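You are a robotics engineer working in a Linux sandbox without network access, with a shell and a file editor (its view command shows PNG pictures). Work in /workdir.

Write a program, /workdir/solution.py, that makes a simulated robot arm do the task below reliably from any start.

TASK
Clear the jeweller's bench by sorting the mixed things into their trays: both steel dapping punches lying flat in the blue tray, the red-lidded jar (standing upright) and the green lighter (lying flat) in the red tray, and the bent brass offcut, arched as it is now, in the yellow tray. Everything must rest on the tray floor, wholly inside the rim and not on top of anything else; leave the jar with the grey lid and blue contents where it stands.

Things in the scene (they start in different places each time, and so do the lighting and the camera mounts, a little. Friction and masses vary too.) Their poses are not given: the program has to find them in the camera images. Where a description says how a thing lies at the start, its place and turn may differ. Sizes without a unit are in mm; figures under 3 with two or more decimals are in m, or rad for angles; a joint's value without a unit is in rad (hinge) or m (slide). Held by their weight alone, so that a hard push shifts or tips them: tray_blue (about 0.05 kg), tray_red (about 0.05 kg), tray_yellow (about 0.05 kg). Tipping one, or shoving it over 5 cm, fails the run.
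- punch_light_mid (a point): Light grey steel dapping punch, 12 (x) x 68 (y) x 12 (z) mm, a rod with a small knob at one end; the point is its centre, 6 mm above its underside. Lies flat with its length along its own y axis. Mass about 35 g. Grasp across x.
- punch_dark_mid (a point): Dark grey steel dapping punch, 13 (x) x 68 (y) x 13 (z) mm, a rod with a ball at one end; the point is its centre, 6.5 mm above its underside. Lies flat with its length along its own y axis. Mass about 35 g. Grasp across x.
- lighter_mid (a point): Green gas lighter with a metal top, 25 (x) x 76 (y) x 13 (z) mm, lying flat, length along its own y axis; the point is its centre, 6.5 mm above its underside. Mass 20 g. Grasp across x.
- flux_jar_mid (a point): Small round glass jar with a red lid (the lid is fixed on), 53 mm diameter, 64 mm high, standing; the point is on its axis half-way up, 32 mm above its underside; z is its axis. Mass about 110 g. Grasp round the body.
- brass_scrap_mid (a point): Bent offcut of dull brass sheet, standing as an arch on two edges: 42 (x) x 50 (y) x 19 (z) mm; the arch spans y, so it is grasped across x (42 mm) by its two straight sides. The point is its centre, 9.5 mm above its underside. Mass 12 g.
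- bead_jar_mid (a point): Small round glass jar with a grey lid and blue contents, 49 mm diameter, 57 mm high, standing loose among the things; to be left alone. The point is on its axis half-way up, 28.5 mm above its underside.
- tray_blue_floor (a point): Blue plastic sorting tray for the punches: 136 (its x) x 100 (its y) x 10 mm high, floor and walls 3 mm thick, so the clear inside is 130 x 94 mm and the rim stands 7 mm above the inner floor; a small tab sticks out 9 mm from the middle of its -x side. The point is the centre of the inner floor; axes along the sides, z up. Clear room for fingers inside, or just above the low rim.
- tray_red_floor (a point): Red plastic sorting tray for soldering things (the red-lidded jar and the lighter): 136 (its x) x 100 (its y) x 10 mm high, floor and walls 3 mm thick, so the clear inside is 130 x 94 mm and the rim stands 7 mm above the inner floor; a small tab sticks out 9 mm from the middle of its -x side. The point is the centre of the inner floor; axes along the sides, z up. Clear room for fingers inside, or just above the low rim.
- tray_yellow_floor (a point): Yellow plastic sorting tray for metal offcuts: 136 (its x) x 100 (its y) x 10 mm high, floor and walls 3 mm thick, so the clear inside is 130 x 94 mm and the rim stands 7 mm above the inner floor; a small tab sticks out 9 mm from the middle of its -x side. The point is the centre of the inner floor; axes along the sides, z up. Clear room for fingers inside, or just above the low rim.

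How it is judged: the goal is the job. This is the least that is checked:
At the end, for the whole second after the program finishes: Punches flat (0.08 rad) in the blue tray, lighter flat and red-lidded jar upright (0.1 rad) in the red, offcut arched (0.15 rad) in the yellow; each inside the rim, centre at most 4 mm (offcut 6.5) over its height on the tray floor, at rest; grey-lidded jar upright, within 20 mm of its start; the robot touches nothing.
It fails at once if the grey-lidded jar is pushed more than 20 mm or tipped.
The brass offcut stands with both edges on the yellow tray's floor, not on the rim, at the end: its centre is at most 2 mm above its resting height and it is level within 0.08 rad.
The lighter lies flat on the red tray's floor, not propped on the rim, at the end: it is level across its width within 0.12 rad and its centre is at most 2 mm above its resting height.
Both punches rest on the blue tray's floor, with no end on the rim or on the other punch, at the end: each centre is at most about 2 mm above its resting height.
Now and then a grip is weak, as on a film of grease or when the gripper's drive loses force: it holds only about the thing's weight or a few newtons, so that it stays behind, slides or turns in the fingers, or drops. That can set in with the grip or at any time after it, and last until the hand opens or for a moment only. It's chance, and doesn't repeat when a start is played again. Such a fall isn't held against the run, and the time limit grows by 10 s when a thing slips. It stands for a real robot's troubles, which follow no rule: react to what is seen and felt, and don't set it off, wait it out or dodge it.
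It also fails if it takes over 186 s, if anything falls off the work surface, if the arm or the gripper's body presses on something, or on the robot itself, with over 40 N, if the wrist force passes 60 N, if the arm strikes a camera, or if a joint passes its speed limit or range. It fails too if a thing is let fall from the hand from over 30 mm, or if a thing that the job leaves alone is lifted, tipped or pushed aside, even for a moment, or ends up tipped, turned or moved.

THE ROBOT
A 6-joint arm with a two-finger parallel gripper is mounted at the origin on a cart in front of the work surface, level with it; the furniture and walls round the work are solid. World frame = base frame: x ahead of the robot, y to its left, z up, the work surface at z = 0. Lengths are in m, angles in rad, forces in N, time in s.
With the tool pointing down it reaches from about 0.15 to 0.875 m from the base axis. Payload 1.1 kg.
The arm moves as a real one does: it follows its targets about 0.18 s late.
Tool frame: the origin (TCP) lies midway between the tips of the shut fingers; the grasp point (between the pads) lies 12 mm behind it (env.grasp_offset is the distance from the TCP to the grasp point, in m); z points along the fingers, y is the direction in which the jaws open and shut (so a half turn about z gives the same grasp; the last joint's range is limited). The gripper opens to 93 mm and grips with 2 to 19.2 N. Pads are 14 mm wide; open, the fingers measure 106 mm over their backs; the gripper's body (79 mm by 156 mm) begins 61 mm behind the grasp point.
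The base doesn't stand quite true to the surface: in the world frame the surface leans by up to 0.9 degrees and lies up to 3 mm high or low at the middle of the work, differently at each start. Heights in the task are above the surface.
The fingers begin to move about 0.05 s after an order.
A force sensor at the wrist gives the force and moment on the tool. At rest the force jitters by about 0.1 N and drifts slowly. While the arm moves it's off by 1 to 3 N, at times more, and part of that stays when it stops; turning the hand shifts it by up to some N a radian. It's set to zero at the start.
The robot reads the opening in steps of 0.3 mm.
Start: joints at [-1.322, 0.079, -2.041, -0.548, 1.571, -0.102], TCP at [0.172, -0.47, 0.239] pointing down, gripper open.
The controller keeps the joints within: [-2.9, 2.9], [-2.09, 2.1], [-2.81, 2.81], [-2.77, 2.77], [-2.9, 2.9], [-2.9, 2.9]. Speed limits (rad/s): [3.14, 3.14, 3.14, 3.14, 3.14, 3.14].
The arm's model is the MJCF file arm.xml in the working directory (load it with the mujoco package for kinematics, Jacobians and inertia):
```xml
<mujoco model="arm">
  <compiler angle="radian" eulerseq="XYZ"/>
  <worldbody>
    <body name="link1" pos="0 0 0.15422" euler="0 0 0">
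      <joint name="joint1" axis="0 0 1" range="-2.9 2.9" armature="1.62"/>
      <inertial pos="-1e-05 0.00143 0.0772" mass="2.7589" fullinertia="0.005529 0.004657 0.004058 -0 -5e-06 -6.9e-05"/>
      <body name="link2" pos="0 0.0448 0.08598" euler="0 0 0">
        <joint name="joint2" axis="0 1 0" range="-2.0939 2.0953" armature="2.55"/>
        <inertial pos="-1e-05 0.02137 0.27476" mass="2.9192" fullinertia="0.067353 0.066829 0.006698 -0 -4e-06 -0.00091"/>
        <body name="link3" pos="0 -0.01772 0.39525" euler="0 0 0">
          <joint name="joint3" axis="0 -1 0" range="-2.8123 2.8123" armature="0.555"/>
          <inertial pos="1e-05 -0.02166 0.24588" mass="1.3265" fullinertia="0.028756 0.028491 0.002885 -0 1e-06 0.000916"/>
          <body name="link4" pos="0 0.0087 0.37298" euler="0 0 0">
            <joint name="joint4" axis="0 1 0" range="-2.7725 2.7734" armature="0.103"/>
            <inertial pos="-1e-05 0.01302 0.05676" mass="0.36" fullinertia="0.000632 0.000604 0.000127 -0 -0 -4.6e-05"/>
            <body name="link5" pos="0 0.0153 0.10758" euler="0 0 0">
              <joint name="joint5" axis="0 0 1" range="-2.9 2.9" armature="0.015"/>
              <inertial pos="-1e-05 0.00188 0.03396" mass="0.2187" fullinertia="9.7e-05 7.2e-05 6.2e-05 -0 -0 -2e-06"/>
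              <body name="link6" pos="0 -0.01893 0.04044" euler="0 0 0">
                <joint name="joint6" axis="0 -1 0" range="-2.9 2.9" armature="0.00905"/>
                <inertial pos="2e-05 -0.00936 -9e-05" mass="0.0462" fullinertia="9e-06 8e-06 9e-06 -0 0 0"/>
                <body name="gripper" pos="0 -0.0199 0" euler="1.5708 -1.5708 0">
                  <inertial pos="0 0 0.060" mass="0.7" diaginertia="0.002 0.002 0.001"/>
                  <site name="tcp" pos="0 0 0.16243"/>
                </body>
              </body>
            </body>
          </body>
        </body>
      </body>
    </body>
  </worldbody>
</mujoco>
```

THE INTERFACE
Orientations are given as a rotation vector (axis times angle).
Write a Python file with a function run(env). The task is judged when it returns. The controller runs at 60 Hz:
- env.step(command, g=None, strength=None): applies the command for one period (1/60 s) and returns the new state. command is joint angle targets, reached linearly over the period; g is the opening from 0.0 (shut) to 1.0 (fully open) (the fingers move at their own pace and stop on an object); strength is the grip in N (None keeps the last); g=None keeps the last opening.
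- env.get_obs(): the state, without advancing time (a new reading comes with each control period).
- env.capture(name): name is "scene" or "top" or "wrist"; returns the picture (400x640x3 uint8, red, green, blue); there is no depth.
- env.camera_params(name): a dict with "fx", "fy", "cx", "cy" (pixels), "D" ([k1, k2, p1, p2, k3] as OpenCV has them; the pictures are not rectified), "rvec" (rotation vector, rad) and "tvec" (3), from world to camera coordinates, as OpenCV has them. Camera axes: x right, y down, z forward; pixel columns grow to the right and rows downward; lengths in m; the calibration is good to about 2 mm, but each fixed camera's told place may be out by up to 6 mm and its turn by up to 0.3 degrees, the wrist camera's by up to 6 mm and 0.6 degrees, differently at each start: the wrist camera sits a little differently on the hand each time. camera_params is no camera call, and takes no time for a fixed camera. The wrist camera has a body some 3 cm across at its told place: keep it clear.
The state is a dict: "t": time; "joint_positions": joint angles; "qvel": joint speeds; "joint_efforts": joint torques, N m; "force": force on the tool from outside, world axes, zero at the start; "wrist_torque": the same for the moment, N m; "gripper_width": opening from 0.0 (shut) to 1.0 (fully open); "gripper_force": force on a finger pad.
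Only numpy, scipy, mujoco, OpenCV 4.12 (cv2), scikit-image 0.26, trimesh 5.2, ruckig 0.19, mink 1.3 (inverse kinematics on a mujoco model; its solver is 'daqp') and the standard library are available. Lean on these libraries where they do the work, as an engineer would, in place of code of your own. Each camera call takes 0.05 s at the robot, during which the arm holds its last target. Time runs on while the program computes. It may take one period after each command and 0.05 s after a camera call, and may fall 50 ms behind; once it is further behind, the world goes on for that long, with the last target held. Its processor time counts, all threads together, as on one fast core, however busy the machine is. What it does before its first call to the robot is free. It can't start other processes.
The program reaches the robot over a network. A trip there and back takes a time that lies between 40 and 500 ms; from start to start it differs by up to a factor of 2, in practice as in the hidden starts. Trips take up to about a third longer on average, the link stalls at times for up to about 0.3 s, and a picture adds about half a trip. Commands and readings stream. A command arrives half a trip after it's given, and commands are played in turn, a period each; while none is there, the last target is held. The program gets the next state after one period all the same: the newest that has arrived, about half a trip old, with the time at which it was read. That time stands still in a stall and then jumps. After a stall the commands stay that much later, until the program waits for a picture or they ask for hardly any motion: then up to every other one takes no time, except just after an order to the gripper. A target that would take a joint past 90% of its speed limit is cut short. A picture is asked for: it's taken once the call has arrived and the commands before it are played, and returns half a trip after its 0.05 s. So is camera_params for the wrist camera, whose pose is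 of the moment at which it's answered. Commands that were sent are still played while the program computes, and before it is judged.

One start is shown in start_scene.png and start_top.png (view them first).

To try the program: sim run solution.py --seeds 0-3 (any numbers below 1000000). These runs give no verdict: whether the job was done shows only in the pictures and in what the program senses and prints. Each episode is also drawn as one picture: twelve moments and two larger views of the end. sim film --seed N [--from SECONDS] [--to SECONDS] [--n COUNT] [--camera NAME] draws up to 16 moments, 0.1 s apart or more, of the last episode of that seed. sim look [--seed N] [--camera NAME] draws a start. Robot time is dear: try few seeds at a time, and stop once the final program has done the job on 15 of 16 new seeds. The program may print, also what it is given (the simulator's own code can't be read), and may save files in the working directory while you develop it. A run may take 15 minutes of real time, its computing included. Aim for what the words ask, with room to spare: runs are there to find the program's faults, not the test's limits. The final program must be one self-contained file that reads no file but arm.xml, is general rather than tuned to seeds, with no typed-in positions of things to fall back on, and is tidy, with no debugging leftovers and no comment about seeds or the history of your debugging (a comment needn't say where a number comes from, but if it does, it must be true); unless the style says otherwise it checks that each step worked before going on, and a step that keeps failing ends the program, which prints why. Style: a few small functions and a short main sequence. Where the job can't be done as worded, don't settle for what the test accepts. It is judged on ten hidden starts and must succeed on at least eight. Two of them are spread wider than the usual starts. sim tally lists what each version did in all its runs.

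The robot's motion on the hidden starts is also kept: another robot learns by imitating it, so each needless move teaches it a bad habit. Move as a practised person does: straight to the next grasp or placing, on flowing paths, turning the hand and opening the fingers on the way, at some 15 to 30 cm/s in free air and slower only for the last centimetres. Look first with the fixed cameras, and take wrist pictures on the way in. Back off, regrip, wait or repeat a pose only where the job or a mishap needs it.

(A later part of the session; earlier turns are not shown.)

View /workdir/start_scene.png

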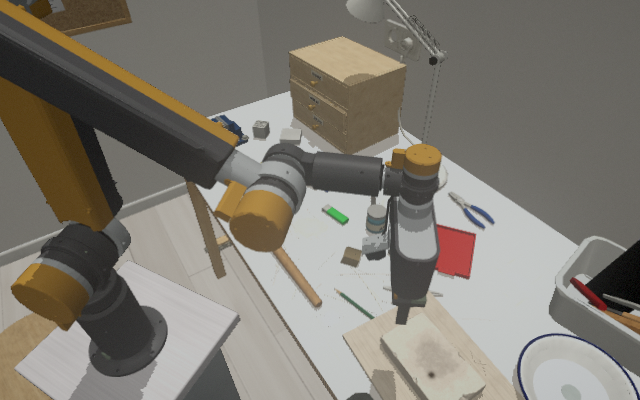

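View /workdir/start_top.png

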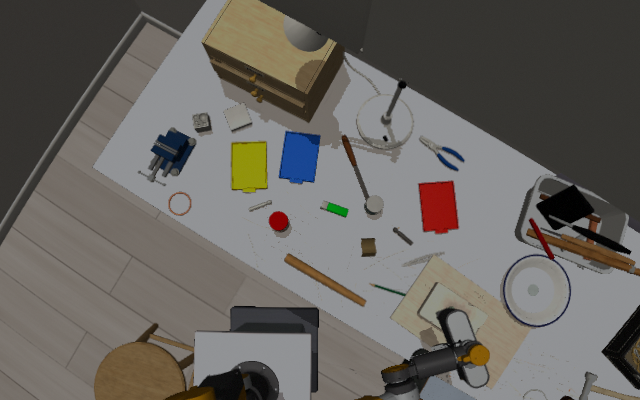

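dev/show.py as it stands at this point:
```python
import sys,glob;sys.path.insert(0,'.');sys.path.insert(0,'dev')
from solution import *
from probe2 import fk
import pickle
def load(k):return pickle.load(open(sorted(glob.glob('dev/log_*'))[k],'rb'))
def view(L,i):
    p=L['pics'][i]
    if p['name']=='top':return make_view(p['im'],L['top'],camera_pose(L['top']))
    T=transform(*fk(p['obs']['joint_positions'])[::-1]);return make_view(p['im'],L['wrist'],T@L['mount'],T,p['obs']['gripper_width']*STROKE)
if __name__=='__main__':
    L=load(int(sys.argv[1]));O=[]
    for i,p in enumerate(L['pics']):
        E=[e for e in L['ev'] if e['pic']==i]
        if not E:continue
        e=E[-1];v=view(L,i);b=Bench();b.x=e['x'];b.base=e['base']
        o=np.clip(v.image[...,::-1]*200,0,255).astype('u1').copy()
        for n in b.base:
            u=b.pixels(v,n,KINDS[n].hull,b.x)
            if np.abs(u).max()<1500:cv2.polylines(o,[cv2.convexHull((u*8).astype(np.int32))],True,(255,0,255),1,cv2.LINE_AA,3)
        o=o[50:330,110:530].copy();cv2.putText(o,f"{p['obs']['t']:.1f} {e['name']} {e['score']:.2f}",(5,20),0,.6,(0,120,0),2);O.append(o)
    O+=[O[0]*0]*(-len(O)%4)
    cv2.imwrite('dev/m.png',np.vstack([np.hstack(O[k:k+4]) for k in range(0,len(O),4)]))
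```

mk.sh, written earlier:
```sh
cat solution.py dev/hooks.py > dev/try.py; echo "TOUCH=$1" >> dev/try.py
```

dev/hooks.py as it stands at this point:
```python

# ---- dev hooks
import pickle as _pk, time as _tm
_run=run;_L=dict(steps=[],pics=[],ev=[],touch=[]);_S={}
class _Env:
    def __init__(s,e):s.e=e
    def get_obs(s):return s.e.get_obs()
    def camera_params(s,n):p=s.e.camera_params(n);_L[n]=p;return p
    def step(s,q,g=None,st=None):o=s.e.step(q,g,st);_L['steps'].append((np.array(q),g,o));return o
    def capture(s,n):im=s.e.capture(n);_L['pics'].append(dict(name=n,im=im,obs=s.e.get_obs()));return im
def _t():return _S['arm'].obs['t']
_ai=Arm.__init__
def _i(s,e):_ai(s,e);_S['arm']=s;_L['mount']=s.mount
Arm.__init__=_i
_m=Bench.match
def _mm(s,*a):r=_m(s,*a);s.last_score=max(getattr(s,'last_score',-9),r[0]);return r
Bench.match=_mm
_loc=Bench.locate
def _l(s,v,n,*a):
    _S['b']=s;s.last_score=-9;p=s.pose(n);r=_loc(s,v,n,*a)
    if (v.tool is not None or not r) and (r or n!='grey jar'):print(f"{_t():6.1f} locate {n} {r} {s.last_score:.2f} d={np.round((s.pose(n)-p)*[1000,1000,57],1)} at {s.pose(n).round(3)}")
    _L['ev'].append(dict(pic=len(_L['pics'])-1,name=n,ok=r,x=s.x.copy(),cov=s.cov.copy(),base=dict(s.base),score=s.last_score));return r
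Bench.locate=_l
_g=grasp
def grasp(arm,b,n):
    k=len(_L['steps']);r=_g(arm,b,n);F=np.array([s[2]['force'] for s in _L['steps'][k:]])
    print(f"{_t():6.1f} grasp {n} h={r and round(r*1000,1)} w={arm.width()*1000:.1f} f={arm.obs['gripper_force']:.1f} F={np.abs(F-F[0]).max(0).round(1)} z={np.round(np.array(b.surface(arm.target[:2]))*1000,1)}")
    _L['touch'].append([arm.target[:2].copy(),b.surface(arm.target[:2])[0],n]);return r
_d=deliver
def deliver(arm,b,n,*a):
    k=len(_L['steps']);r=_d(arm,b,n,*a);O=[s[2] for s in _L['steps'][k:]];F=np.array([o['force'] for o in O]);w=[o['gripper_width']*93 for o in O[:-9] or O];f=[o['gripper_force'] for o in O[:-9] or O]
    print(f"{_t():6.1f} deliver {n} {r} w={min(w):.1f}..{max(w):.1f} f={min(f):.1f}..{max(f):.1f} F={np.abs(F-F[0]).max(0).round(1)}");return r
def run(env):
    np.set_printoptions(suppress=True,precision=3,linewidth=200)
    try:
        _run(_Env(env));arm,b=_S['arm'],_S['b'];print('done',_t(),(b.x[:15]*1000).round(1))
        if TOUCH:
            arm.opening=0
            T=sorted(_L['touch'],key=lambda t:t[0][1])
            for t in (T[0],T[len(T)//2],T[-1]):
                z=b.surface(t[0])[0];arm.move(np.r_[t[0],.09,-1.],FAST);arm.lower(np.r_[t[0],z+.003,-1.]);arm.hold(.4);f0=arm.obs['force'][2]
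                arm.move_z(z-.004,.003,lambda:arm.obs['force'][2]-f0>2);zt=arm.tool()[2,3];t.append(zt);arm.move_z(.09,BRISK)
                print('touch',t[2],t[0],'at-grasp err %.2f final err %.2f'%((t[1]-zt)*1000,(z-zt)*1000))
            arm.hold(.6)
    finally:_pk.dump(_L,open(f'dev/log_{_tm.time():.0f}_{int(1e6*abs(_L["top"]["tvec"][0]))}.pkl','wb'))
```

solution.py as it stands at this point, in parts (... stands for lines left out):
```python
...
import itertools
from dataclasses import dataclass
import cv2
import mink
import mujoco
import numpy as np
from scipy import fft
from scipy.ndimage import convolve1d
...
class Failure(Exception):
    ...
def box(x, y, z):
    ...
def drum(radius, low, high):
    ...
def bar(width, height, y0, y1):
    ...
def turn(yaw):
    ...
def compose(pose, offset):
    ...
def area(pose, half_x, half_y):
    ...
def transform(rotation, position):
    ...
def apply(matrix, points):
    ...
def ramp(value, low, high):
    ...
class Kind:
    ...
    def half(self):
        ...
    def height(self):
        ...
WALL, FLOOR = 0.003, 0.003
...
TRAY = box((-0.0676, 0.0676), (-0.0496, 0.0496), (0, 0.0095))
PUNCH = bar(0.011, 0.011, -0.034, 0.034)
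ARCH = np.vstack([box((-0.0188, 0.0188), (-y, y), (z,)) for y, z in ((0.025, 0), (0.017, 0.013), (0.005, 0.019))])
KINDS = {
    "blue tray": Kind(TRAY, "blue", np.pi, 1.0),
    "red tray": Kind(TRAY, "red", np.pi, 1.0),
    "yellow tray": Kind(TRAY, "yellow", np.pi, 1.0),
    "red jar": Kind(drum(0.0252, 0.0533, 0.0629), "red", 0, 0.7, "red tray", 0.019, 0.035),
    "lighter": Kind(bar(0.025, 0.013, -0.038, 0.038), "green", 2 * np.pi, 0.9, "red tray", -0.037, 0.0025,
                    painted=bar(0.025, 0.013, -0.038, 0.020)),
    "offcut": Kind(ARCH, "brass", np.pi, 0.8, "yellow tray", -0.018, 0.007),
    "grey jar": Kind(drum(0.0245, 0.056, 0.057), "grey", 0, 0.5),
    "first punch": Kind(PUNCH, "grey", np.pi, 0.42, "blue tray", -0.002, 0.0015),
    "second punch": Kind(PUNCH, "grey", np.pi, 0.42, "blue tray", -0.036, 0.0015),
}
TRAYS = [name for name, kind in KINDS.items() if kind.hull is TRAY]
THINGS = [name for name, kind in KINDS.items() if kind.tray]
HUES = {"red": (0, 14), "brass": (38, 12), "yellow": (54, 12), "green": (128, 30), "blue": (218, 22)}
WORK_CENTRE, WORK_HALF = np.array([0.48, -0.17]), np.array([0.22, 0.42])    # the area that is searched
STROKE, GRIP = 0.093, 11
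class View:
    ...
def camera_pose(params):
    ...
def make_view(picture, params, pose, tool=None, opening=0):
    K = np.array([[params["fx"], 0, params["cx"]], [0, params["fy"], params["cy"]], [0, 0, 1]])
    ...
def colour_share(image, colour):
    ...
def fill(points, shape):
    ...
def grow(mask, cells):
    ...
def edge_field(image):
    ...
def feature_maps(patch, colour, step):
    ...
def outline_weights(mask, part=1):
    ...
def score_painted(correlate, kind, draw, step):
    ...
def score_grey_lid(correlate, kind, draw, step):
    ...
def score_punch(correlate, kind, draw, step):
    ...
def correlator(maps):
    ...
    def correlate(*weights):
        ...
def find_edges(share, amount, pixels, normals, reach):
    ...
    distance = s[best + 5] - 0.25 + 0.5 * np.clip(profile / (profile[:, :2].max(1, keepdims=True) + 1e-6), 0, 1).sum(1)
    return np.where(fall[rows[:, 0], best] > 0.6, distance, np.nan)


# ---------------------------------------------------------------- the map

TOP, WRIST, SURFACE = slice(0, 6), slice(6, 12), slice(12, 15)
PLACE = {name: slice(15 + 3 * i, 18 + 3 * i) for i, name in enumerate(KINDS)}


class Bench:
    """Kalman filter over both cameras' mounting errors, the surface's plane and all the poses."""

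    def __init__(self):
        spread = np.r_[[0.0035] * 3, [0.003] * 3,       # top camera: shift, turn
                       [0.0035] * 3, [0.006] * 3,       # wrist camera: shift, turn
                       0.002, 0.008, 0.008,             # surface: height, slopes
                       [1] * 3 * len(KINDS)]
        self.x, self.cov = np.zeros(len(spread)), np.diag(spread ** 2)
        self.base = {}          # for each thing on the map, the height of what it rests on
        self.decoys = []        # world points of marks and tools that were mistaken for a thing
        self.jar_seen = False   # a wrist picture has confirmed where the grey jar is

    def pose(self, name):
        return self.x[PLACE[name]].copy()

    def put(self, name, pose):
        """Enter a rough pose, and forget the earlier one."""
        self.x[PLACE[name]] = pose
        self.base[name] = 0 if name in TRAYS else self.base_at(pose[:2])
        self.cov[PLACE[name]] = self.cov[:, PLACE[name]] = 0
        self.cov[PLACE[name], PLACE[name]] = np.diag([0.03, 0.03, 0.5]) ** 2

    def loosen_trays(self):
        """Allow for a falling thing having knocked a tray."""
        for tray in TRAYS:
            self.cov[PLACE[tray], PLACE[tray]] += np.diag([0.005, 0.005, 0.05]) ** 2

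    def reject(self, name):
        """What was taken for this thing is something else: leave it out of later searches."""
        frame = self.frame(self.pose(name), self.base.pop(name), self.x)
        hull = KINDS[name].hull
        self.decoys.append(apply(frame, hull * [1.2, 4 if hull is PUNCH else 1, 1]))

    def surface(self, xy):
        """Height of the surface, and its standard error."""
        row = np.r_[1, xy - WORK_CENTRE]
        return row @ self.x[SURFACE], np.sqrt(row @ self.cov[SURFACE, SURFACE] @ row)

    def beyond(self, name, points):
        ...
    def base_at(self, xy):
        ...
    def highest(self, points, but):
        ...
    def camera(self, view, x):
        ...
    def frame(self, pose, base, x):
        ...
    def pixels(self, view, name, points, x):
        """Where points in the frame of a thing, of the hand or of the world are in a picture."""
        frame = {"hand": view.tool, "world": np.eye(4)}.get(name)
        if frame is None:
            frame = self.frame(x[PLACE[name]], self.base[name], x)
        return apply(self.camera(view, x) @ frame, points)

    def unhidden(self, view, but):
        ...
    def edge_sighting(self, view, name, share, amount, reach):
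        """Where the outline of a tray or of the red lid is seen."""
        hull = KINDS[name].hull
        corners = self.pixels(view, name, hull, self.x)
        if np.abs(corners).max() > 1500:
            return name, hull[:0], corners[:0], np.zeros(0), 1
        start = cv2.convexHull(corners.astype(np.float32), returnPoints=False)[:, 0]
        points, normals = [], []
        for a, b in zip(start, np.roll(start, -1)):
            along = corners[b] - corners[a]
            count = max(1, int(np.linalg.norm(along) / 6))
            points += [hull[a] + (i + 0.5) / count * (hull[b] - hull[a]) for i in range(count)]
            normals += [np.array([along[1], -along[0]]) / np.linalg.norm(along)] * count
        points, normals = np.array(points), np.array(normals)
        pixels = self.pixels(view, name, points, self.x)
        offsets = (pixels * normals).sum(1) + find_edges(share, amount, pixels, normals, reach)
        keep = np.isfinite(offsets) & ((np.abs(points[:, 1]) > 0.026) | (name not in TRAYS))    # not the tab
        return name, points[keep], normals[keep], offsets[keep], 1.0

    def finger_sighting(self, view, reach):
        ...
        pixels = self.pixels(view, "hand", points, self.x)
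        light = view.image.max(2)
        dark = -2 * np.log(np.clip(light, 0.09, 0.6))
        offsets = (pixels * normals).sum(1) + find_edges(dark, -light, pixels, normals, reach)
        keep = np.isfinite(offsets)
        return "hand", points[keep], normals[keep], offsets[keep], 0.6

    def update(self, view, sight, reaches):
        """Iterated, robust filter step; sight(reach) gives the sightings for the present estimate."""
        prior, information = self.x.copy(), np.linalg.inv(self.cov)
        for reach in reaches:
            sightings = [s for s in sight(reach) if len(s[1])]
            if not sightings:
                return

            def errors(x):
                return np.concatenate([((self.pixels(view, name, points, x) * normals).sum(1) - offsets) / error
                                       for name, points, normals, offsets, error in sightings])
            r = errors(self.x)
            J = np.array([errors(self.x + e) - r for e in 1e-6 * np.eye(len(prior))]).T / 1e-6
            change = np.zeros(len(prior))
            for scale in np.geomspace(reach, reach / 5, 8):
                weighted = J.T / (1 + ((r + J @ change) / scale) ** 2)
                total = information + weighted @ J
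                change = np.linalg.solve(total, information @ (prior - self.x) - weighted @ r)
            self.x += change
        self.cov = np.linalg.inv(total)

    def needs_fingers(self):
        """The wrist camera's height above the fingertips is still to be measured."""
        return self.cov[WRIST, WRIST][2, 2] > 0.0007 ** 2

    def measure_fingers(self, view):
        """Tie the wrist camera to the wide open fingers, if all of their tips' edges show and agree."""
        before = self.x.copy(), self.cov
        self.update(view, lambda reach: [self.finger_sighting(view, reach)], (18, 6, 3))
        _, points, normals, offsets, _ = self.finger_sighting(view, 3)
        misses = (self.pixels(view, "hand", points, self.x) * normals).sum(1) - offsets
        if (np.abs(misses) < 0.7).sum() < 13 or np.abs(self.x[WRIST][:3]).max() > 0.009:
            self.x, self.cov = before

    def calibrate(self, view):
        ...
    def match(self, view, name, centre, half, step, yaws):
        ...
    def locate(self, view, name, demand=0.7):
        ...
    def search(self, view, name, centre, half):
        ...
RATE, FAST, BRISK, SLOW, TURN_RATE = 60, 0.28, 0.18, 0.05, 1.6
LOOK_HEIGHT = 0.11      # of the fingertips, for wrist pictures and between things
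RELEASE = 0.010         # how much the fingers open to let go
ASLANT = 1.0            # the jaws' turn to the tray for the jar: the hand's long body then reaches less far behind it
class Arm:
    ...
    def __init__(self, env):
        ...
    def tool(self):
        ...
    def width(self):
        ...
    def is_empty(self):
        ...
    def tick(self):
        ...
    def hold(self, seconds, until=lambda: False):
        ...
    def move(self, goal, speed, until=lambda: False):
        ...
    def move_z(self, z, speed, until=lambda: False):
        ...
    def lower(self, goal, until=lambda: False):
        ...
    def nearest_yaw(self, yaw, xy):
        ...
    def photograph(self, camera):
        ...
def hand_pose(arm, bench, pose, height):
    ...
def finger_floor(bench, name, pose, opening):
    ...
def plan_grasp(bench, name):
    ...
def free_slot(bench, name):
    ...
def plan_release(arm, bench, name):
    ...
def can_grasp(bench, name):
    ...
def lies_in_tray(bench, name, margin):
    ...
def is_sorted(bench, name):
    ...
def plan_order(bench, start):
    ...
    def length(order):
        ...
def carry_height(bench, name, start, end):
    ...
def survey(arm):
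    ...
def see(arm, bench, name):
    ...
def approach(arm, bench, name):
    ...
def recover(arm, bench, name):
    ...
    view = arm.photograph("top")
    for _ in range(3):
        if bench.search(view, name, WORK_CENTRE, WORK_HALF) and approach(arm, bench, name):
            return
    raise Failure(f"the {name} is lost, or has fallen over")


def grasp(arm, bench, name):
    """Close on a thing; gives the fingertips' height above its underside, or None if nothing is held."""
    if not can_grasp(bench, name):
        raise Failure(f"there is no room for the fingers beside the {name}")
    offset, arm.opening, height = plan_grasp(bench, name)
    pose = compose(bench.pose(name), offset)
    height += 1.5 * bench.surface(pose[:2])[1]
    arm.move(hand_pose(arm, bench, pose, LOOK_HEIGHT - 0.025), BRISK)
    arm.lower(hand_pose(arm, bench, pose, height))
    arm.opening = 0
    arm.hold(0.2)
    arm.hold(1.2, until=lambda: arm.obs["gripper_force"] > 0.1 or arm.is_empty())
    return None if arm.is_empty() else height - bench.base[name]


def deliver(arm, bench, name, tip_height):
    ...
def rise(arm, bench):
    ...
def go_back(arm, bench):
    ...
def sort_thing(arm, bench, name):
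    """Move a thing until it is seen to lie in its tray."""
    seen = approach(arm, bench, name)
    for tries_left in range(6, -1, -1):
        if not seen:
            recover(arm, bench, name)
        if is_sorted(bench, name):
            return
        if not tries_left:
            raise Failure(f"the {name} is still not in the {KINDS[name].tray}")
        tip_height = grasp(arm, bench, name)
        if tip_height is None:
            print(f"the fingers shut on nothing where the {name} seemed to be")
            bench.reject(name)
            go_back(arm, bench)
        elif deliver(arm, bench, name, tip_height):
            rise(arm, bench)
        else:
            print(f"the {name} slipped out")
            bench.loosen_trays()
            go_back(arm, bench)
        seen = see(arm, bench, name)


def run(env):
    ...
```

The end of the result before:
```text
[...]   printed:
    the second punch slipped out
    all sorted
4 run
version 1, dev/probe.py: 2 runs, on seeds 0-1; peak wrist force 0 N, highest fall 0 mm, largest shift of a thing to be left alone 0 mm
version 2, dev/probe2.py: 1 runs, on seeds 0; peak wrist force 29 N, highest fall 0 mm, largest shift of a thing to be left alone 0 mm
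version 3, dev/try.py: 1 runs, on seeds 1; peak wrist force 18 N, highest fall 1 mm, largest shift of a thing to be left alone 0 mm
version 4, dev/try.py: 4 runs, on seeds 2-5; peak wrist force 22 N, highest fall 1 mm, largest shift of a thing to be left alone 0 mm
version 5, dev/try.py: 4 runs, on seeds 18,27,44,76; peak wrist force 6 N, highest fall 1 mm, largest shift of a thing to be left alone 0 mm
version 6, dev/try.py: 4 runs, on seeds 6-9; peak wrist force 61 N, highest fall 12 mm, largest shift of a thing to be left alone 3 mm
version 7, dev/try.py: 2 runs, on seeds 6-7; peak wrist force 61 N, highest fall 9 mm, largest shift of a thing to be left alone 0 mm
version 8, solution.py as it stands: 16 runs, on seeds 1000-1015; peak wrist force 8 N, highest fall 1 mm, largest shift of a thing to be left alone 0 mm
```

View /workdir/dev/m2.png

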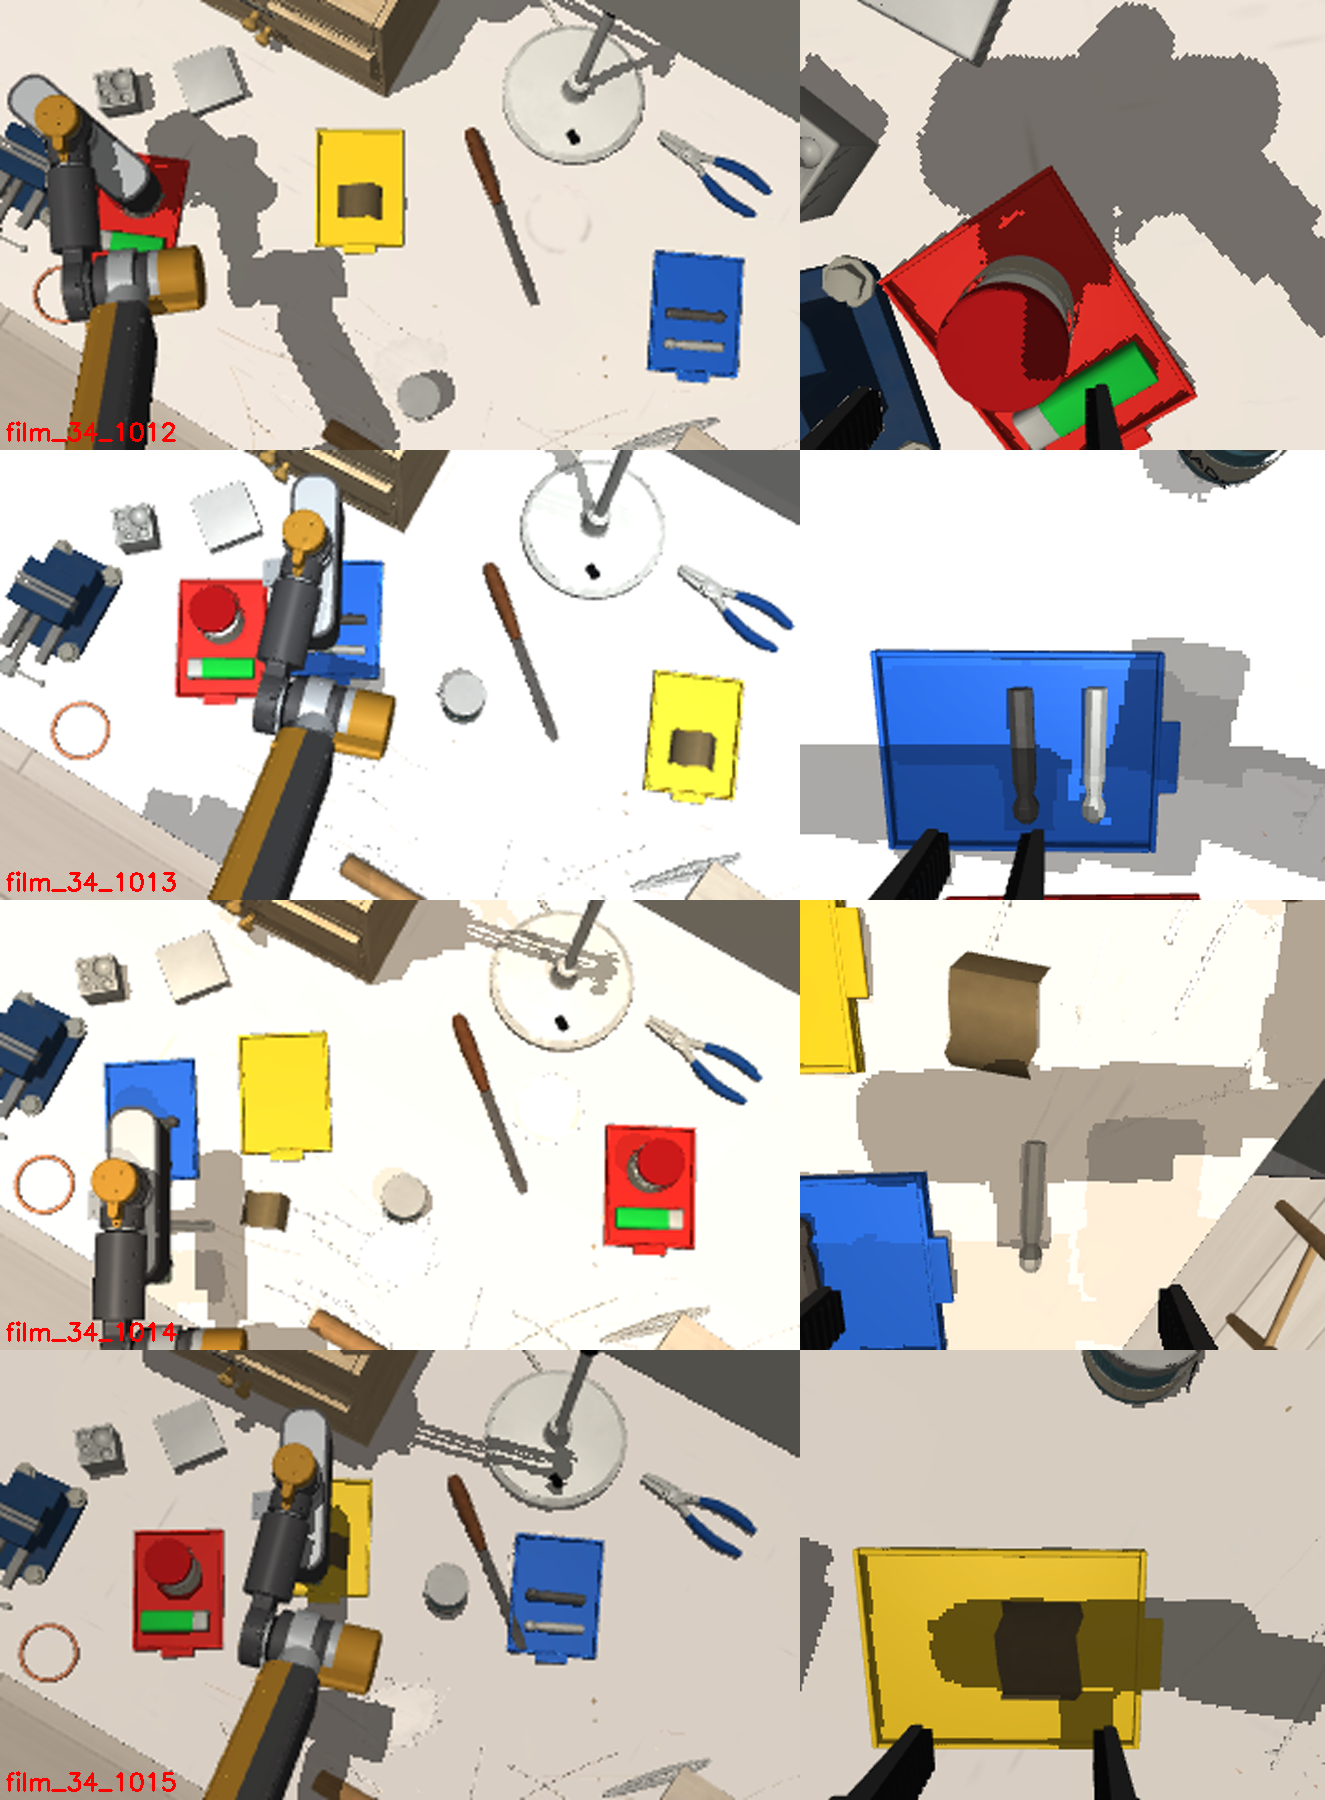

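```bash
cd /workdir; sh dev/mk.sh 1; sim run dev/try.py --seeds 1014; python dev/show.py -1
```

View /workdir/dev/m.png

```text
seed 1014: ran (51.32 s, 0.87 s of it while the program computed)
  peaks (forces smoothed over 0.04 s; joint_speed as a share of its limit): {'wrist_N': 15.31, 'joint_speed': 0.49}
  printed:
       3.1 locate grey jar True 0.48 d=[-1. -4.  0.] at [ 0.486 -0.187  0.002]
       3.1 locate lighter True 1.50 d=[ 0.8 -1.6 -2.8] at [ 0.409 -0.229  4.153]
       4.8 grasp lighter h=3.6 w=23.7 f=10.8 F=[1.3 0.7 1.2] z=[-1.7  0.7]
       7.4 deliver lighter True w=23.7..23.7 f=11.0..11.0 F=[1.7 2.5 1.4]
       8.8 locate lighter True 1.55 d=[-0.  2. -0.] at [ 0.471 -0.456  3.117]
      10.4 locate red jar True 1.77 d=[0. 0. 0.] at [ 0.405 -0.365  0.008]
      11.8 grasp red jar h=35.6 w=50.5 f=11.1 F=[1.7 1.5 1.8] z=[-1.7  0.4]
      13.8 deliver red jar True w=50.5..50.5 f=11.0..11.0 F=[1.4 1.5 3.1]
      15.0 locate red jar True 1.07 d=[ 0.  1. -0.] at [ 0.527 -0.459 -3.169]
      16.6 locate first punch True 0.65 d=[-0.8 -2.4 -2.8] at [ 0.527 -0.266  0.186]
      18.2 grasp first punch h=2.4 w=12.9 f=0.6 F=[1.  1.2 1.2] z=[-0.5  0.6]
      21.2 deliver first punch True w=11.7..11.7 f=11.0..11.0 F=[1.9 2.4 2.3]
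      22.7 locate first punch True 0.55 d=[ 0.  -5.   3.4] at [0.569 0.098 0.143]
      24.0 locate second punch True 0.79 d=[ 0.8 -0.8  0. ] at [ 0.458  0.058 -0.059]
      25.7 grasp second punch h=2.5 w=9.9 f=11.3 F=[1.4 1.2 1.1] z=[-1.1  0.6]
      27.3 deliver second punch True w=9.9..9.9 f=11.0..11.0 F=[1.3 1.5 1.4]
      28.7 locate second punch True 0.59 d=[-0.  -3.  -3.4] at [0.535 0.093 0.019]
      30.1 locate offcut True 1.45 d=[0. 0. 0.] at [ 0.474 -0.031 -0.121]
      31.7 grasp offcut h=7.7 w=39.4 f=0.2 F=[1.4 1.  1.5] z=[-1.9  0.5]
      33.3 deliver offcut True w=37.6..37.6 f=10.9..11.0 F=[1.3 1.1 1.3]
      34.7 locate offcut True 1.54 d=[0. 0. 0.] at [ 0.588 -0.049  0.064]
    all sorted
    done 34.725 [ 0.3 -0.2  3.9 -0.1  0.9  0.9 -2.3 -4.3  2.1 -4.9 11.7  2.1 -1.6  6.4 -2.3]
    touch red jar [ 0.405 -0.365] at-grasp err -0.05 final err 0.07
    touch lighter [ 0.409 -0.229] at-grasp err 0.84 final err 0.60
    touch second punch [0.458 0.058] at-grasp err 2.87 final err 1.77
seed 1014 drawn, picture: /workdir/pics/film_35_1014.png
1 run
```

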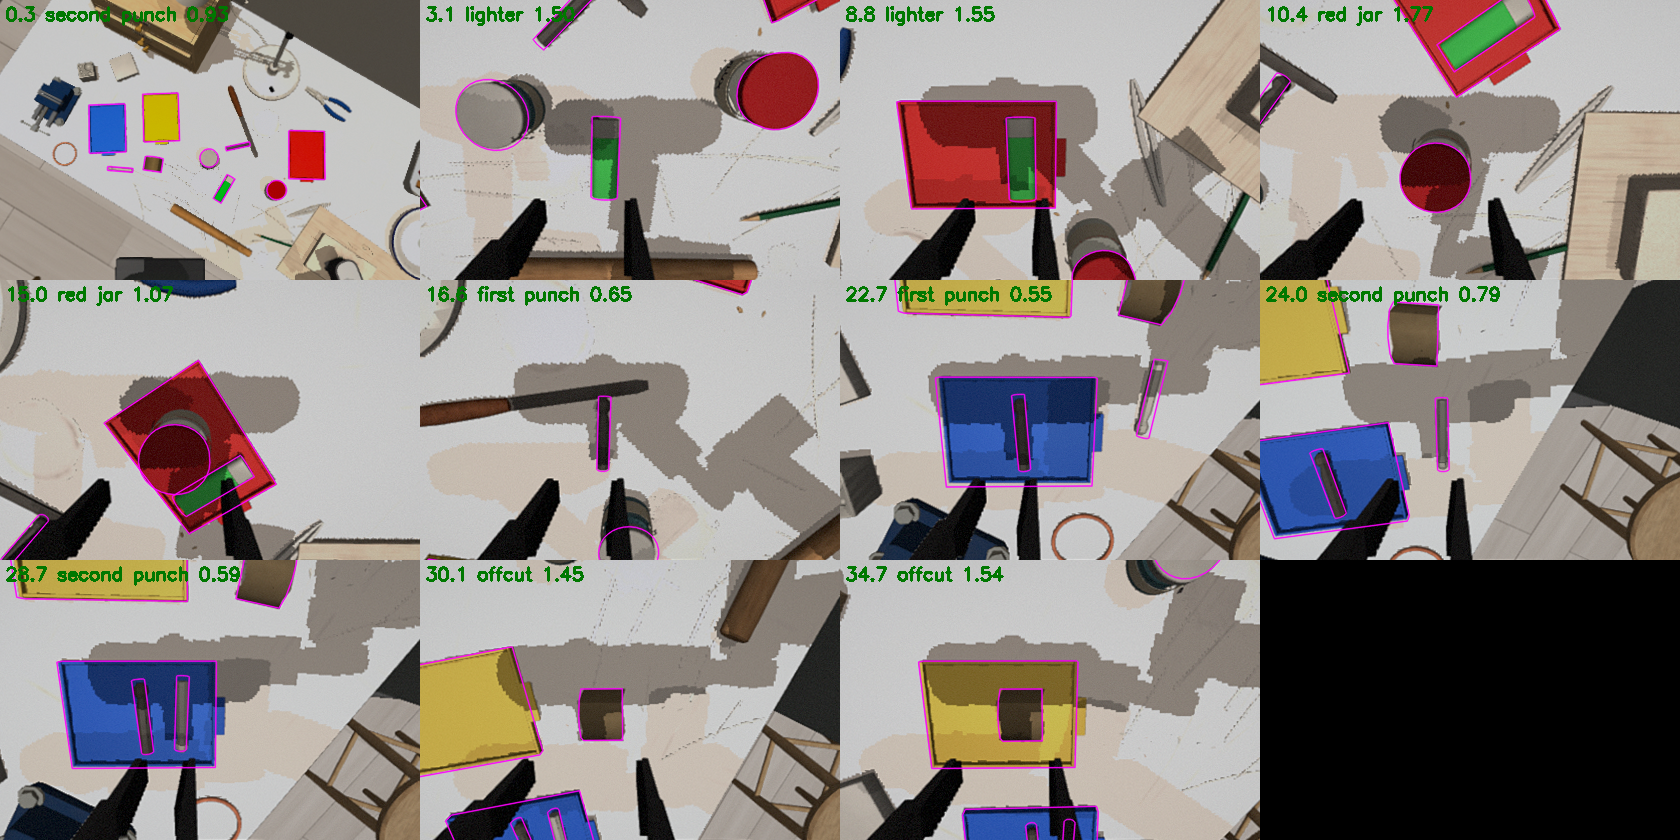

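```bash
cd /workdir; cat > dev/rep.py <<'E'
from show import *
from scipy.optimize import least_squares
np.set_printoptions(precision=2,suppress=True,linewidth=220)
def sights(b,v,reach):
    out=[]
    for n in TRAYS+['red jar']:
        if b.base.get(n)==0:
            s=b.edge_sighting(v,n,np.where(b.unhidden(v,n)>0,colour_share(v.image,KINDS[n].colour),np.nan),np.ptp(v.image,axis=2),reach)
            if len(s[1]):out.append(s)
    return out
if __name__=='__main__':
  L=load(int(sys.argv[1]));S=[]
  for i,p in enumerate(L['pics']):
    E=[e for e in L['ev'] if e['pic']==i] or [e for e in L['ev'] if e['pic']==i+1]
    e=E[-1] if i else [e for e in L['ev'] if e['pic']==2][0];b=Bench();b.x=e['x'];b.base=e['base'];v=view(L,i)
    ss=sights(b,v,8);S+=[(i,v,s) for s in ss]
    print(i,round(p['obs']['t'],1),b.x[:15]*1000,np.abs(p['obs']['qvel']).max().round(3))
    for n,P,N,c,_ in ss:r=c-(b.pixels(v,n,P,b.x)*N).sum(1);print('     ',n,len(r),np.percentile(r,[10,50,90]))
  sp=np.sqrt(np.diag(Bench().cov));b.base={n:0 for n in KINDS};v1=view(L,1);S.append((1,v1,b.finger_sighting(v1,4)))
  def f(x,show=0):
    o=[]
    for i,v,(n,P,N,c,_) in S:
        r=c-(b.pixels(v,n,P,x)*N).sum(1);o.append(r/.4)
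        if show:print(i,n,len(r),np.percentile(r,[10,50,90]))
    return np.r_[np.concatenate(o),x/sp]
  x=b.x.copy();x[PLACE['red jar']]=[e for e in L['ev'] if e['pic']==2][0]['x'][PLACE['red jar']]
  r=least_squares(f,x,loss='soft_l1',x_scale=.001);print(r.x[:15]*1000);f(r.x,1);b.x=r.x
  for t in L['touch']:
    if len(t)>3:print(t[2],(b.surface(t[0])[0]-t[3])*1000)
E
python dev/rep.py -1
```

```text
0 0.3 [ 0.05 -0.45 -2.95  0.05 -0.2  -1.49 -2.3  -3.57  2.28 -0.2  10.84 -0.1  -0.68 13.05  0.46] 0.002
      blue tray 20 [-0.3  -0.02  0.19]
      red tray 20 [-0.23  0.06  0.24]
      yellow tray 20 [-0.24  0.12  0.31]
      red jar 34 [-0.3  -0.05  0.21]
1 0.9 [ 0.13 -0.4  -2.72  0.09 -0.17 -1.47 -2.31 -3.59  2.27 -0.31 10.94  0.02 -0.68 13.36  0.44] 0.001
      red tray 40 [-0.54 -0.37 -0.13]
      red jar 34 [-0.6  -0.35 -0.12]
2 3.1 [ 0.13 -0.4  -2.72  0.09 -0.17 -1.47 -2.31 -3.59  2.27 -0.31 10.94  0.02 -0.68 13.36  0.44] 0.004
      red tray 26 [-0.33 -0.04  0.55]
      yellow tray 15 [-0.57  0.05  6.37]
      red jar 34 [-0.43 -0.18  0.06]
3 8.8 [ 0.11 -0.41 -2.9   0.03 -0.17 -1.31 -2.29 -3.74  2.26 -1.24 10.96  0.68 -0.73  9.75  1.1 ] 0.008
      red tray 48 [-0.32 -0.08  0.15]
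      red jar 8 [-0.46 -0.08  0.  ]
4 10.4 [ 0.18 -0.42 -2.54  0.02 -0.19 -1.28 -2.26 -3.82  2.23 -1.69 10.95  0.66 -0.59 10.17  1.88] 0.003
      red tray 54 [-0.34  0.    0.14]
      red jar 34 [-0.46 -0.32  0.07]
5 15.0 [ 0.16 -0.44 -2.86  0.05 -0.19 -1.31 -2.24 -3.84  2.2  -1.62 10.82  0.84 -0.71  9.23  1.54] 0.001
      red tray 53 [-0.26  0.11  0.32]
6 16.6 [ 0.22 -0.42 -2.74  0.   -0.2  -1.37 -2.28 -3.79  2.24 -1.43 10.92  0.7  -0.79  8.76  1.52] 0.004
      red tray 38 [-0.34  0.09  0.25]
7 22.7 [ 0.51 -0.38  2.31  0.25  0.63  1.81 -2.21 -4.14  2.08 -3.14 10.96  1.47  0.83 13.31  7.08] 0.001
      blue tray 53 [-3.95 -2.08  0.1 ]
      yellow tray 40 [-4.51 -0.51 -0.27]
8 24.0 [ 0.22 -0.22  3.68 -0.05  0.85  0.36 -2.22 -4.21  2.14 -4.17 11.23  1.88 -0.97  8.07  0.13] 0.001
      blue tray 42 [-2.34 -0.1   0.4 ]
      yellow tray 66 [-3.47 -1.08 -0.45]
9 28.7 [ 0.24 -0.23  3.81 -0.06  0.85  0.73 -2.26 -4.29  2.15 -4.75 11.46  2.11 -1.36  7.53 -1.48] 0.001
      blue tray 53 [-1.76 -0.98  0.14]
      yellow tray 38 [-2.73 -1.01 -0.23]
10 30.1 [ 0.28 -0.23  3.93 -0.09  0.86  0.85 -2.28 -4.29  2.13 -4.85 11.66  2.07 -1.55  6.64 -2.23] 0.001
      blue tray 10 [-0.88  0.14  0.31]
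      yellow tray 33 [-2.54  0.46  0.77]
11 34.7 [ 0.28 -0.24  3.94 -0.09  0.85  0.91 -2.28 -4.29  2.14 -4.87 11.67  2.08 -1.57  6.36 -2.26] 0.002
      blue tray 17 [-0.2   0.15  0.52]
      yellow tray 5 [-0.38 -0.14  0.26]
[ 0.3  -0.68  6.89 -0.4   1.04  1.53 -2.28 -3.49  2.39 -0.56 10.99  0.83 -2.96  2.32 -6.77]
0 blue tray 20 [-0.34 -0.13  0.13]
0 red tray 20 [-0.27 -0.11 -0.01]
0 yellow tray 20 [-0.24 -0.05  0.34]
0 red jar 34 [-0.2  -0.04  0.23]
1 red tray 40 [-0.5  -0.27 -0.15]
1 red jar 34 [-0.39 -0.07  0.16]
2 red tray 26 [-0.75 -0.45  0.47]
2 yellow tray 15 [-7.39 -1.23 -0.48]
2 red jar 34 [-0.22  0.09  0.26]
3 red tray 48 [-0.27 -0.    0.27]
3 red jar 8 [-0.34  0.06  0.16]
4 red tray 54 [-0.58  0.04  0.18]
4 red jar 34 [-0.2  -0.03  0.3 ]
5 red tray 53 [-0.23  0.1   0.33]
6 red tray 38 [-0.31  0.07  0.19]
7 blue tray 53 [-0.49 -0.11  0.09]
7 yellow tray 40 [-0.9  -0.63  0.28]
8 blue tray 42 [-0.57 -0.11  0.32]
8 yellow tray 66 [-0.58 -0.18  0.31]
9 blue tray 53 [-0.54 -0.03  0.12]
9 yellow tray 38 [-0.73 -0.45 -0.09]
10 blue tray 10 [-0.63 -0.52 -0.32]
10 yellow tray 33 [-0.43  0.08  0.35]
11 blue tray 17 [-1.14 -0.9   0.47]
11 yellow tray 5 [-0.49  0.62  0.78]
1 hand 14 [-0.32 -0.06  0.19]
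lighter -0.23823622079280696
red jar -0.14103858922934892
second punch -0.5653880386569422
```

```bash
cd /workdir; cp solution.py dev/v8.py; python - <<'E'
s=open('solution.py').read()
def rep(a,b):
    global s
    assert s.count(a)==1,(a,s.count(a));s=s.replace(a,b)
a=s.index("PLACE = {name");b=s.index("    def reject(self")
s=s[:a]+'''

class Bench:
    """One robust fit, to all pictures so far, of the cameras' mounting errors, the surface and the poses."""

    def __init__(self):
        self.spread = np.r_[[0.0035] * 3, [0.003] * 3,      # top camera: shift, turn
                            [0.0035] * 3, [0.006] * 3,      # wrist camera: shift, turn
                            0.002, 0.008, 0.008]            # surface: height, slopes
        self.prior, self.x, self.cov = 0 * self.spread, 0 * self.spread, np.diag(self.spread ** 2)
        self.rows, self.values = np.zeros((0, len(self.x))), np.zeros(0)    # all that was seen: rows @ x = values
        self.place = {}         # for each thing, where in x its present pose is
        self.base = {}          # for each thing on the map, the height of what it rests on
        self.decoys = []        # world points of marks and tools that were mistaken for a thing
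        self.jar_seen = False   # a wrist picture has confirmed where the grey jar is

    def pose(self, name):
        return self.x[self.place[name]].copy()

    def put(self, name, pose, spread=(0.03, 0.03, 0.5)):
        """Enter a new, rough pose of a thing; earlier sightings stay with the pose it had then."""
        self.place[name] = np.arange(3) + len(self.x)
        self.x, self.prior, self.spread = np.r_[self.x, pose], np.r_[self.prior, pose], np.r_[self.spread, spread]
        self.rows = np.pad(self.rows, ((0, 0), (0, 3)))
        self.base[name] = 0 if name in TRAYS else self.base_at(pose[:2])

    def loosen_trays(self, xy):
        """Allow for a thing that fell here having knocked a tray."""
        for tray in TRAYS:
            if self.beyond(tray, xy)[0] < 0.06:
                self.put(tray, self.pose(tray), (0.005, 0.005, 0.05))

'''+s[b:]
rep("x[PLACE[name]], self.base[name], x)","x[self.place[name]], self.base[name], x)")
a=s.index("    def update(self");b=s.index("    def needs_fingers")
s=s[:a]+'''    def linearise(self, view, name, points, normals, offsets, error):
        """A sighting as rows and values, in units of its error."""
        def predict(x):
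            return (self.pixels(view, name, points, x) * normals).sum(1) / error

        now, rows = predict(self.x), np.zeros((len(points), len(self.x)))
        for i in (*range(SURFACE.stop), *self.place.get(name, ())):
            rows[:, i] = (predict(self.x + 1e-6 * (np.arange(len(self.x)) == i)) - now) / 1e-6
        return rows, offsets / error - now + rows @ self.x

    def update(self, view, sight, reaches):
        """Add the sightings that sight(reach) gives, and refit; the many outvote the few that are wrong."""
        for reach in reaches:
            new = [self.linearise(view, *sighting) for sighting in sight(reach) if len(sighting[1])]
            rows, values = (np.concatenate(parts) for parts in zip((self.rows, self.values), *new))
            for scale in np.geomspace(reach, 0.7, 6):
                weighted = rows.T / (1 + ((rows @ self.x - values) / scale) ** 2)
                information = weighted @ rows + np.diag(self.spread ** -2)
                self.x = np.linalg.solve(information, weighted @ values + self.prior / self.spread ** 2)
        self.rows, self.values, self.cov = rows, values, np.linalg.inv(information)

'''+s[b:]
rep("        before = self.x.copy(), self.cov\n","        before = self.x, self.cov, self.rows, self.values\n")
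rep("            self.x, self.cov = before","            self.x, self.cov, self.rows, self.values = before")
rep('''    # not the tab
''','''    # not the tab
        keep &= keep.sum() >= 18    # a sliver at the edge of the picture is too easily misread
''')
rep("bench.loosen_trays()","bench.loosen_trays(arm.tool()[:2, 3])")
rep('''def grasp(arm, bench, name):''','''def grasp(arm, bench, name, deeper):''')
rep("    height += 1.5 * bench.surface(pose[:2])[1]\n    arm.move(","    height += 1.5 * bench.surface(pose[:2])[1] - deeper\n    arm.move(")
rep("    for tries_left in range(6, -1, -1):","    for tries in itertools.count():")
rep("        if not tries_left:","        if tries == 6:")
rep("        tip_height = grasp(arm, bench, name)\n","        tip_height = grasp(arm, bench, name, deeper=0.0007 * min(tries, 3))     # it may have been held too high\n")
open('solution.py','w').write(s)
s=open('dev/hooks.py').read()
s=s.replace("def grasp(arm,b,n):","def grasp(arm,b,n,**kw):").replace("_g(arm,b,n)","_g(arm,b,n,**kw)").replace("x=s.x.copy(),cov=s.cov.copy()","x=np.r_[s.x[:15],np.concatenate([s.pose(m) if m in s.place else np.zeros(3) for m in KINDS])]")
open('dev/hooks.py','w').write(s)
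E
awk 'length>120' solution.py; cat > dev/rep2.py <<'E'
import sys,glob,pickle,time;sys.path.insert(0,'.');sys.path.insert(0,'dev')
from show import load,view
import solution as S,v8,numpy as np
np.set_printoptions(precision=1,suppress=True,linewidth=220)
def job(k):
  L=load(k);T=[t for t in L['touch'] if len(t)>3];out=[]
  for M in(v8,S):
    b=M.Bench();v=view(L,0)
    for n in M.KINDS:b.search(v,n,M.WORK_CENTRE,M.WORK_HALF)
    b.calibrate(v);b.calibrate(view(L,1));H=[];tm=0
    for i in range(2,len(L['pics'])):
        E=[e for e in L['ev'] if e['pic']==i and e['name'] in M.THINGS]
        if not E or L['pics'][i]['name']=='top':continue
        e=E[-1];n=e['name'];p=e['x'][v8.PLACE[n]];v=view(L,i)
        if np.linalg.norm(p[:2]-b.pose(n)[:2])>.02:b.put(n,p);b.base[n]=.003
        t=time.process_time();b.calibrate(v);b.locate(v,n);tm=max(tm,time.process_time()-t)
        H.append((p[:2],b.x[12:15].copy(),n[-5:],b.surface(p[:2])[1]))
    ref=b.x[12:15]
    if T:   # truth: touch heights, with the final fit's slope across their line
        A=np.array([np.r_[1,t[0]-M.WORK_CENTRE] for t in T]);ref=ref+np.linalg.solve(A.T@A+np.diag([0,1e-3,1e-3]),A.T@(np.array([t[3] for t in T])-A@ref))
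    err=np.array([np.r_[1,p-M.WORK_CENTRE]@(x-ref) for p,x,n,s in H])*1000
    out.append(f"{k:2d} {M.__name__:8s} {'touch' if T else 'final'} {err[:12]} punch max {np.abs([e for e,h in zip(err,H) if h[2]=='punch']).max():.1f} t {tm:.2f}")
  return '\n'.join(out)
from multiprocessing import Pool
print('\n'.join(Pool(4).map(job,range(len(glob.glob('dev/log_*'))))))
E
OMP_NUM_THREADS=1 python dev/rep2.py
```

```text
 0 v8       touch [-0.8  0.6  0.3 -0.3  0.2  0.7  0.5  0.4  0.4  0.5  0.5  0.4] punch max 0.5 t 0.31
 0 solution touch [-1.6 -0.2 -0.2 -0.8 -0.6 -0.1 -0.4 -0.4 -0.4 -0.2 -0.2 -0.2] punch max 0.8 t 0.27
 1 v8       touch [-1.6 -1.6 -1.7 -0.1 -0.4 -0.4 -0.8 -0.6 -0.6 -0.8] punch max 0.8 t 0.29
 1 solution touch [-1.6 -1.6 -1.4 -0.1 -0.6 -0.6 -0.9 -0.7 -0.5 -0.6] punch max 0.9 t 0.24
 2 v8       touch [ 2.7  0.8  1.3 -0.9 -0.4 -0.3 -0.6 -0.7 -0.9 -0.9] punch max 1.3 t 0.27
 2 solution touch [ 2.6  0.8  1.2 -1.6 -0.5 -0.3 -0.4 -0.9 -0.9 -1.1] punch max 1.6 t 0.21
 3 v8       touch [-0.7 -0.6 -0.4 -0.3 -0.1 -0.6  0.  -0.1  0.1 -0.5] punch max 0.5 t 0.27
 3 solution touch [-0.7 -0.6 -0.4 -0.3 -0.1 -0.6  0.2  0.1  0.2 -0.4] punch max 0.4 t 0.24
 4 v8       touch [-0.3 -0.5  0.1  0.3  0.2  0.3  0.  -0.1  0.5  0.1  1.   0.4] punch max 1.0 t 0.30
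 4 solution touch [-0.7 -0.9 -0.4  0.1  0.1 -0.1 -0.3 -0.2  0.4  0.2  0.8  0.4] punch max 0.8 t 0.23
 5 v8       final [-0.2 -0.3  0.3 -0.   0.   0.2  0.1 -0.  -0.   0. ] punch max 0.2 t 0.34
 5 solution final [-0.3 -0.5  0.  -0.2 -0.   0.1  0.2 -0.  -0.2  0. ] punch max 0.2 t 0.28
 6 v8       final [0.9 0.4 0.3 0.3 0.5 0.4 0.3 0.1 0.  0. ] punch max 0.5 t 0.30
 6 solution final [ 0.5  0.2  0.  -0.   0.  -0.1  0.4  0.1  0.   0. ] punch max 0.1 t 0.23
 7 v8       final [-0.3  0.2  0.3 -0.1  0.2  0.2  0.1 -0.1 -0.   0. ] punch max 0.1 t 0.28
 7 solution final [-0.4 -0.3  0.  -0.3  0.  -0.1  0.  -0.2 -0.   0. ] punch max 0.2 t 0.24
 8 v8       final [-1.1 -0.5 -0.2  0.1 -0.1  0.  -0.3  0.   0.   0.   0. ] punch max 0.1 t 0.29
 8 solution final [-1.1 -0.4 -0.3  0.1 -0.1 -0.1 -0.5  0.   0.   0.   0. ] punch max 0.1 t 0.26
 9 v8       final [ 0.8  0.1  0.2 -0.9  0. ] punch max 0.9 t 0.37
 9 solution final [ 0.7 -0.1  0.2 -1.   0. ] punch max 1.0 t 0.24
10 v8       final [ 0.9 -1.9  0.1  0.1 -0.4  0.1 -0.1 -0.  -0.  -0.1  0.1  0. ] punch max 0.4 t 0.39
10 solution final [ 0.5 -2.1  0.  -0.2 -0.5 -0.3 -0.4 -0.  -0.  -0.1 -0.1  0. ] punch max 0.5 t 0.38
11 v8       final [-0.8  0.1  0.4 -0.2 -0.1 -0.1 -0.1 -0.2 -0.2  0.1 -0.  -0.1] punch max 0.1 t 0.33
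11 solution final [-0.6 -0.4 -0.2 -0.5 -0.2 -0.2 -0.  -0.2 -0.1  0.6  0.3  0.2] punch max 0.6 t 0.29
12 v8       final [-1.7 -1.  -0.7 -0.2 -0.3 -0.3  0.  -0.1 -0.1 -0.2  0.1  0.1] punch max 0.2 t 0.31
12 solution final [-1.6 -1.1 -0.6 -0.6 -0.6 -0.6 -0.3 -0.2 -0.1 -0.2  0.  -0.1] punch max 0.2 t 0.34
13 v8       final [ 0.8  0.2  0.3 -0.9  0. ] punch max 0.9 t 0.33
13 solution final [ 0.8 -0.   0.3 -1.2  0. ] punch max 1.2 t 0.31
14 v8       final [-1.7 -0.8 -0.5 -0.1 -0.1 -0.2 -0.2 -0.2  0.  -0.1 -0.  -0.1] punch max 0.1 t 0.31
14 solution final [-1.8 -0.8 -0.3 -0.4 -0.4 -0.4 -0.4 -0.4 -0.1 -0.1 -0.1 -0.1] punch max 0.1 t 0.28
15 v8       touch [ 0.8 -0.4 -0.  -0.3  1.1  7.5  2.8  2.4  1.4  1.4] punch max 7.5 t 0.30
15 solution touch [ 0.  -0.1 -0.  -0.1  0.5 -1.  -0.6 -0.9 -0.7 -0.7] punch max 1.0 t 0.25
```

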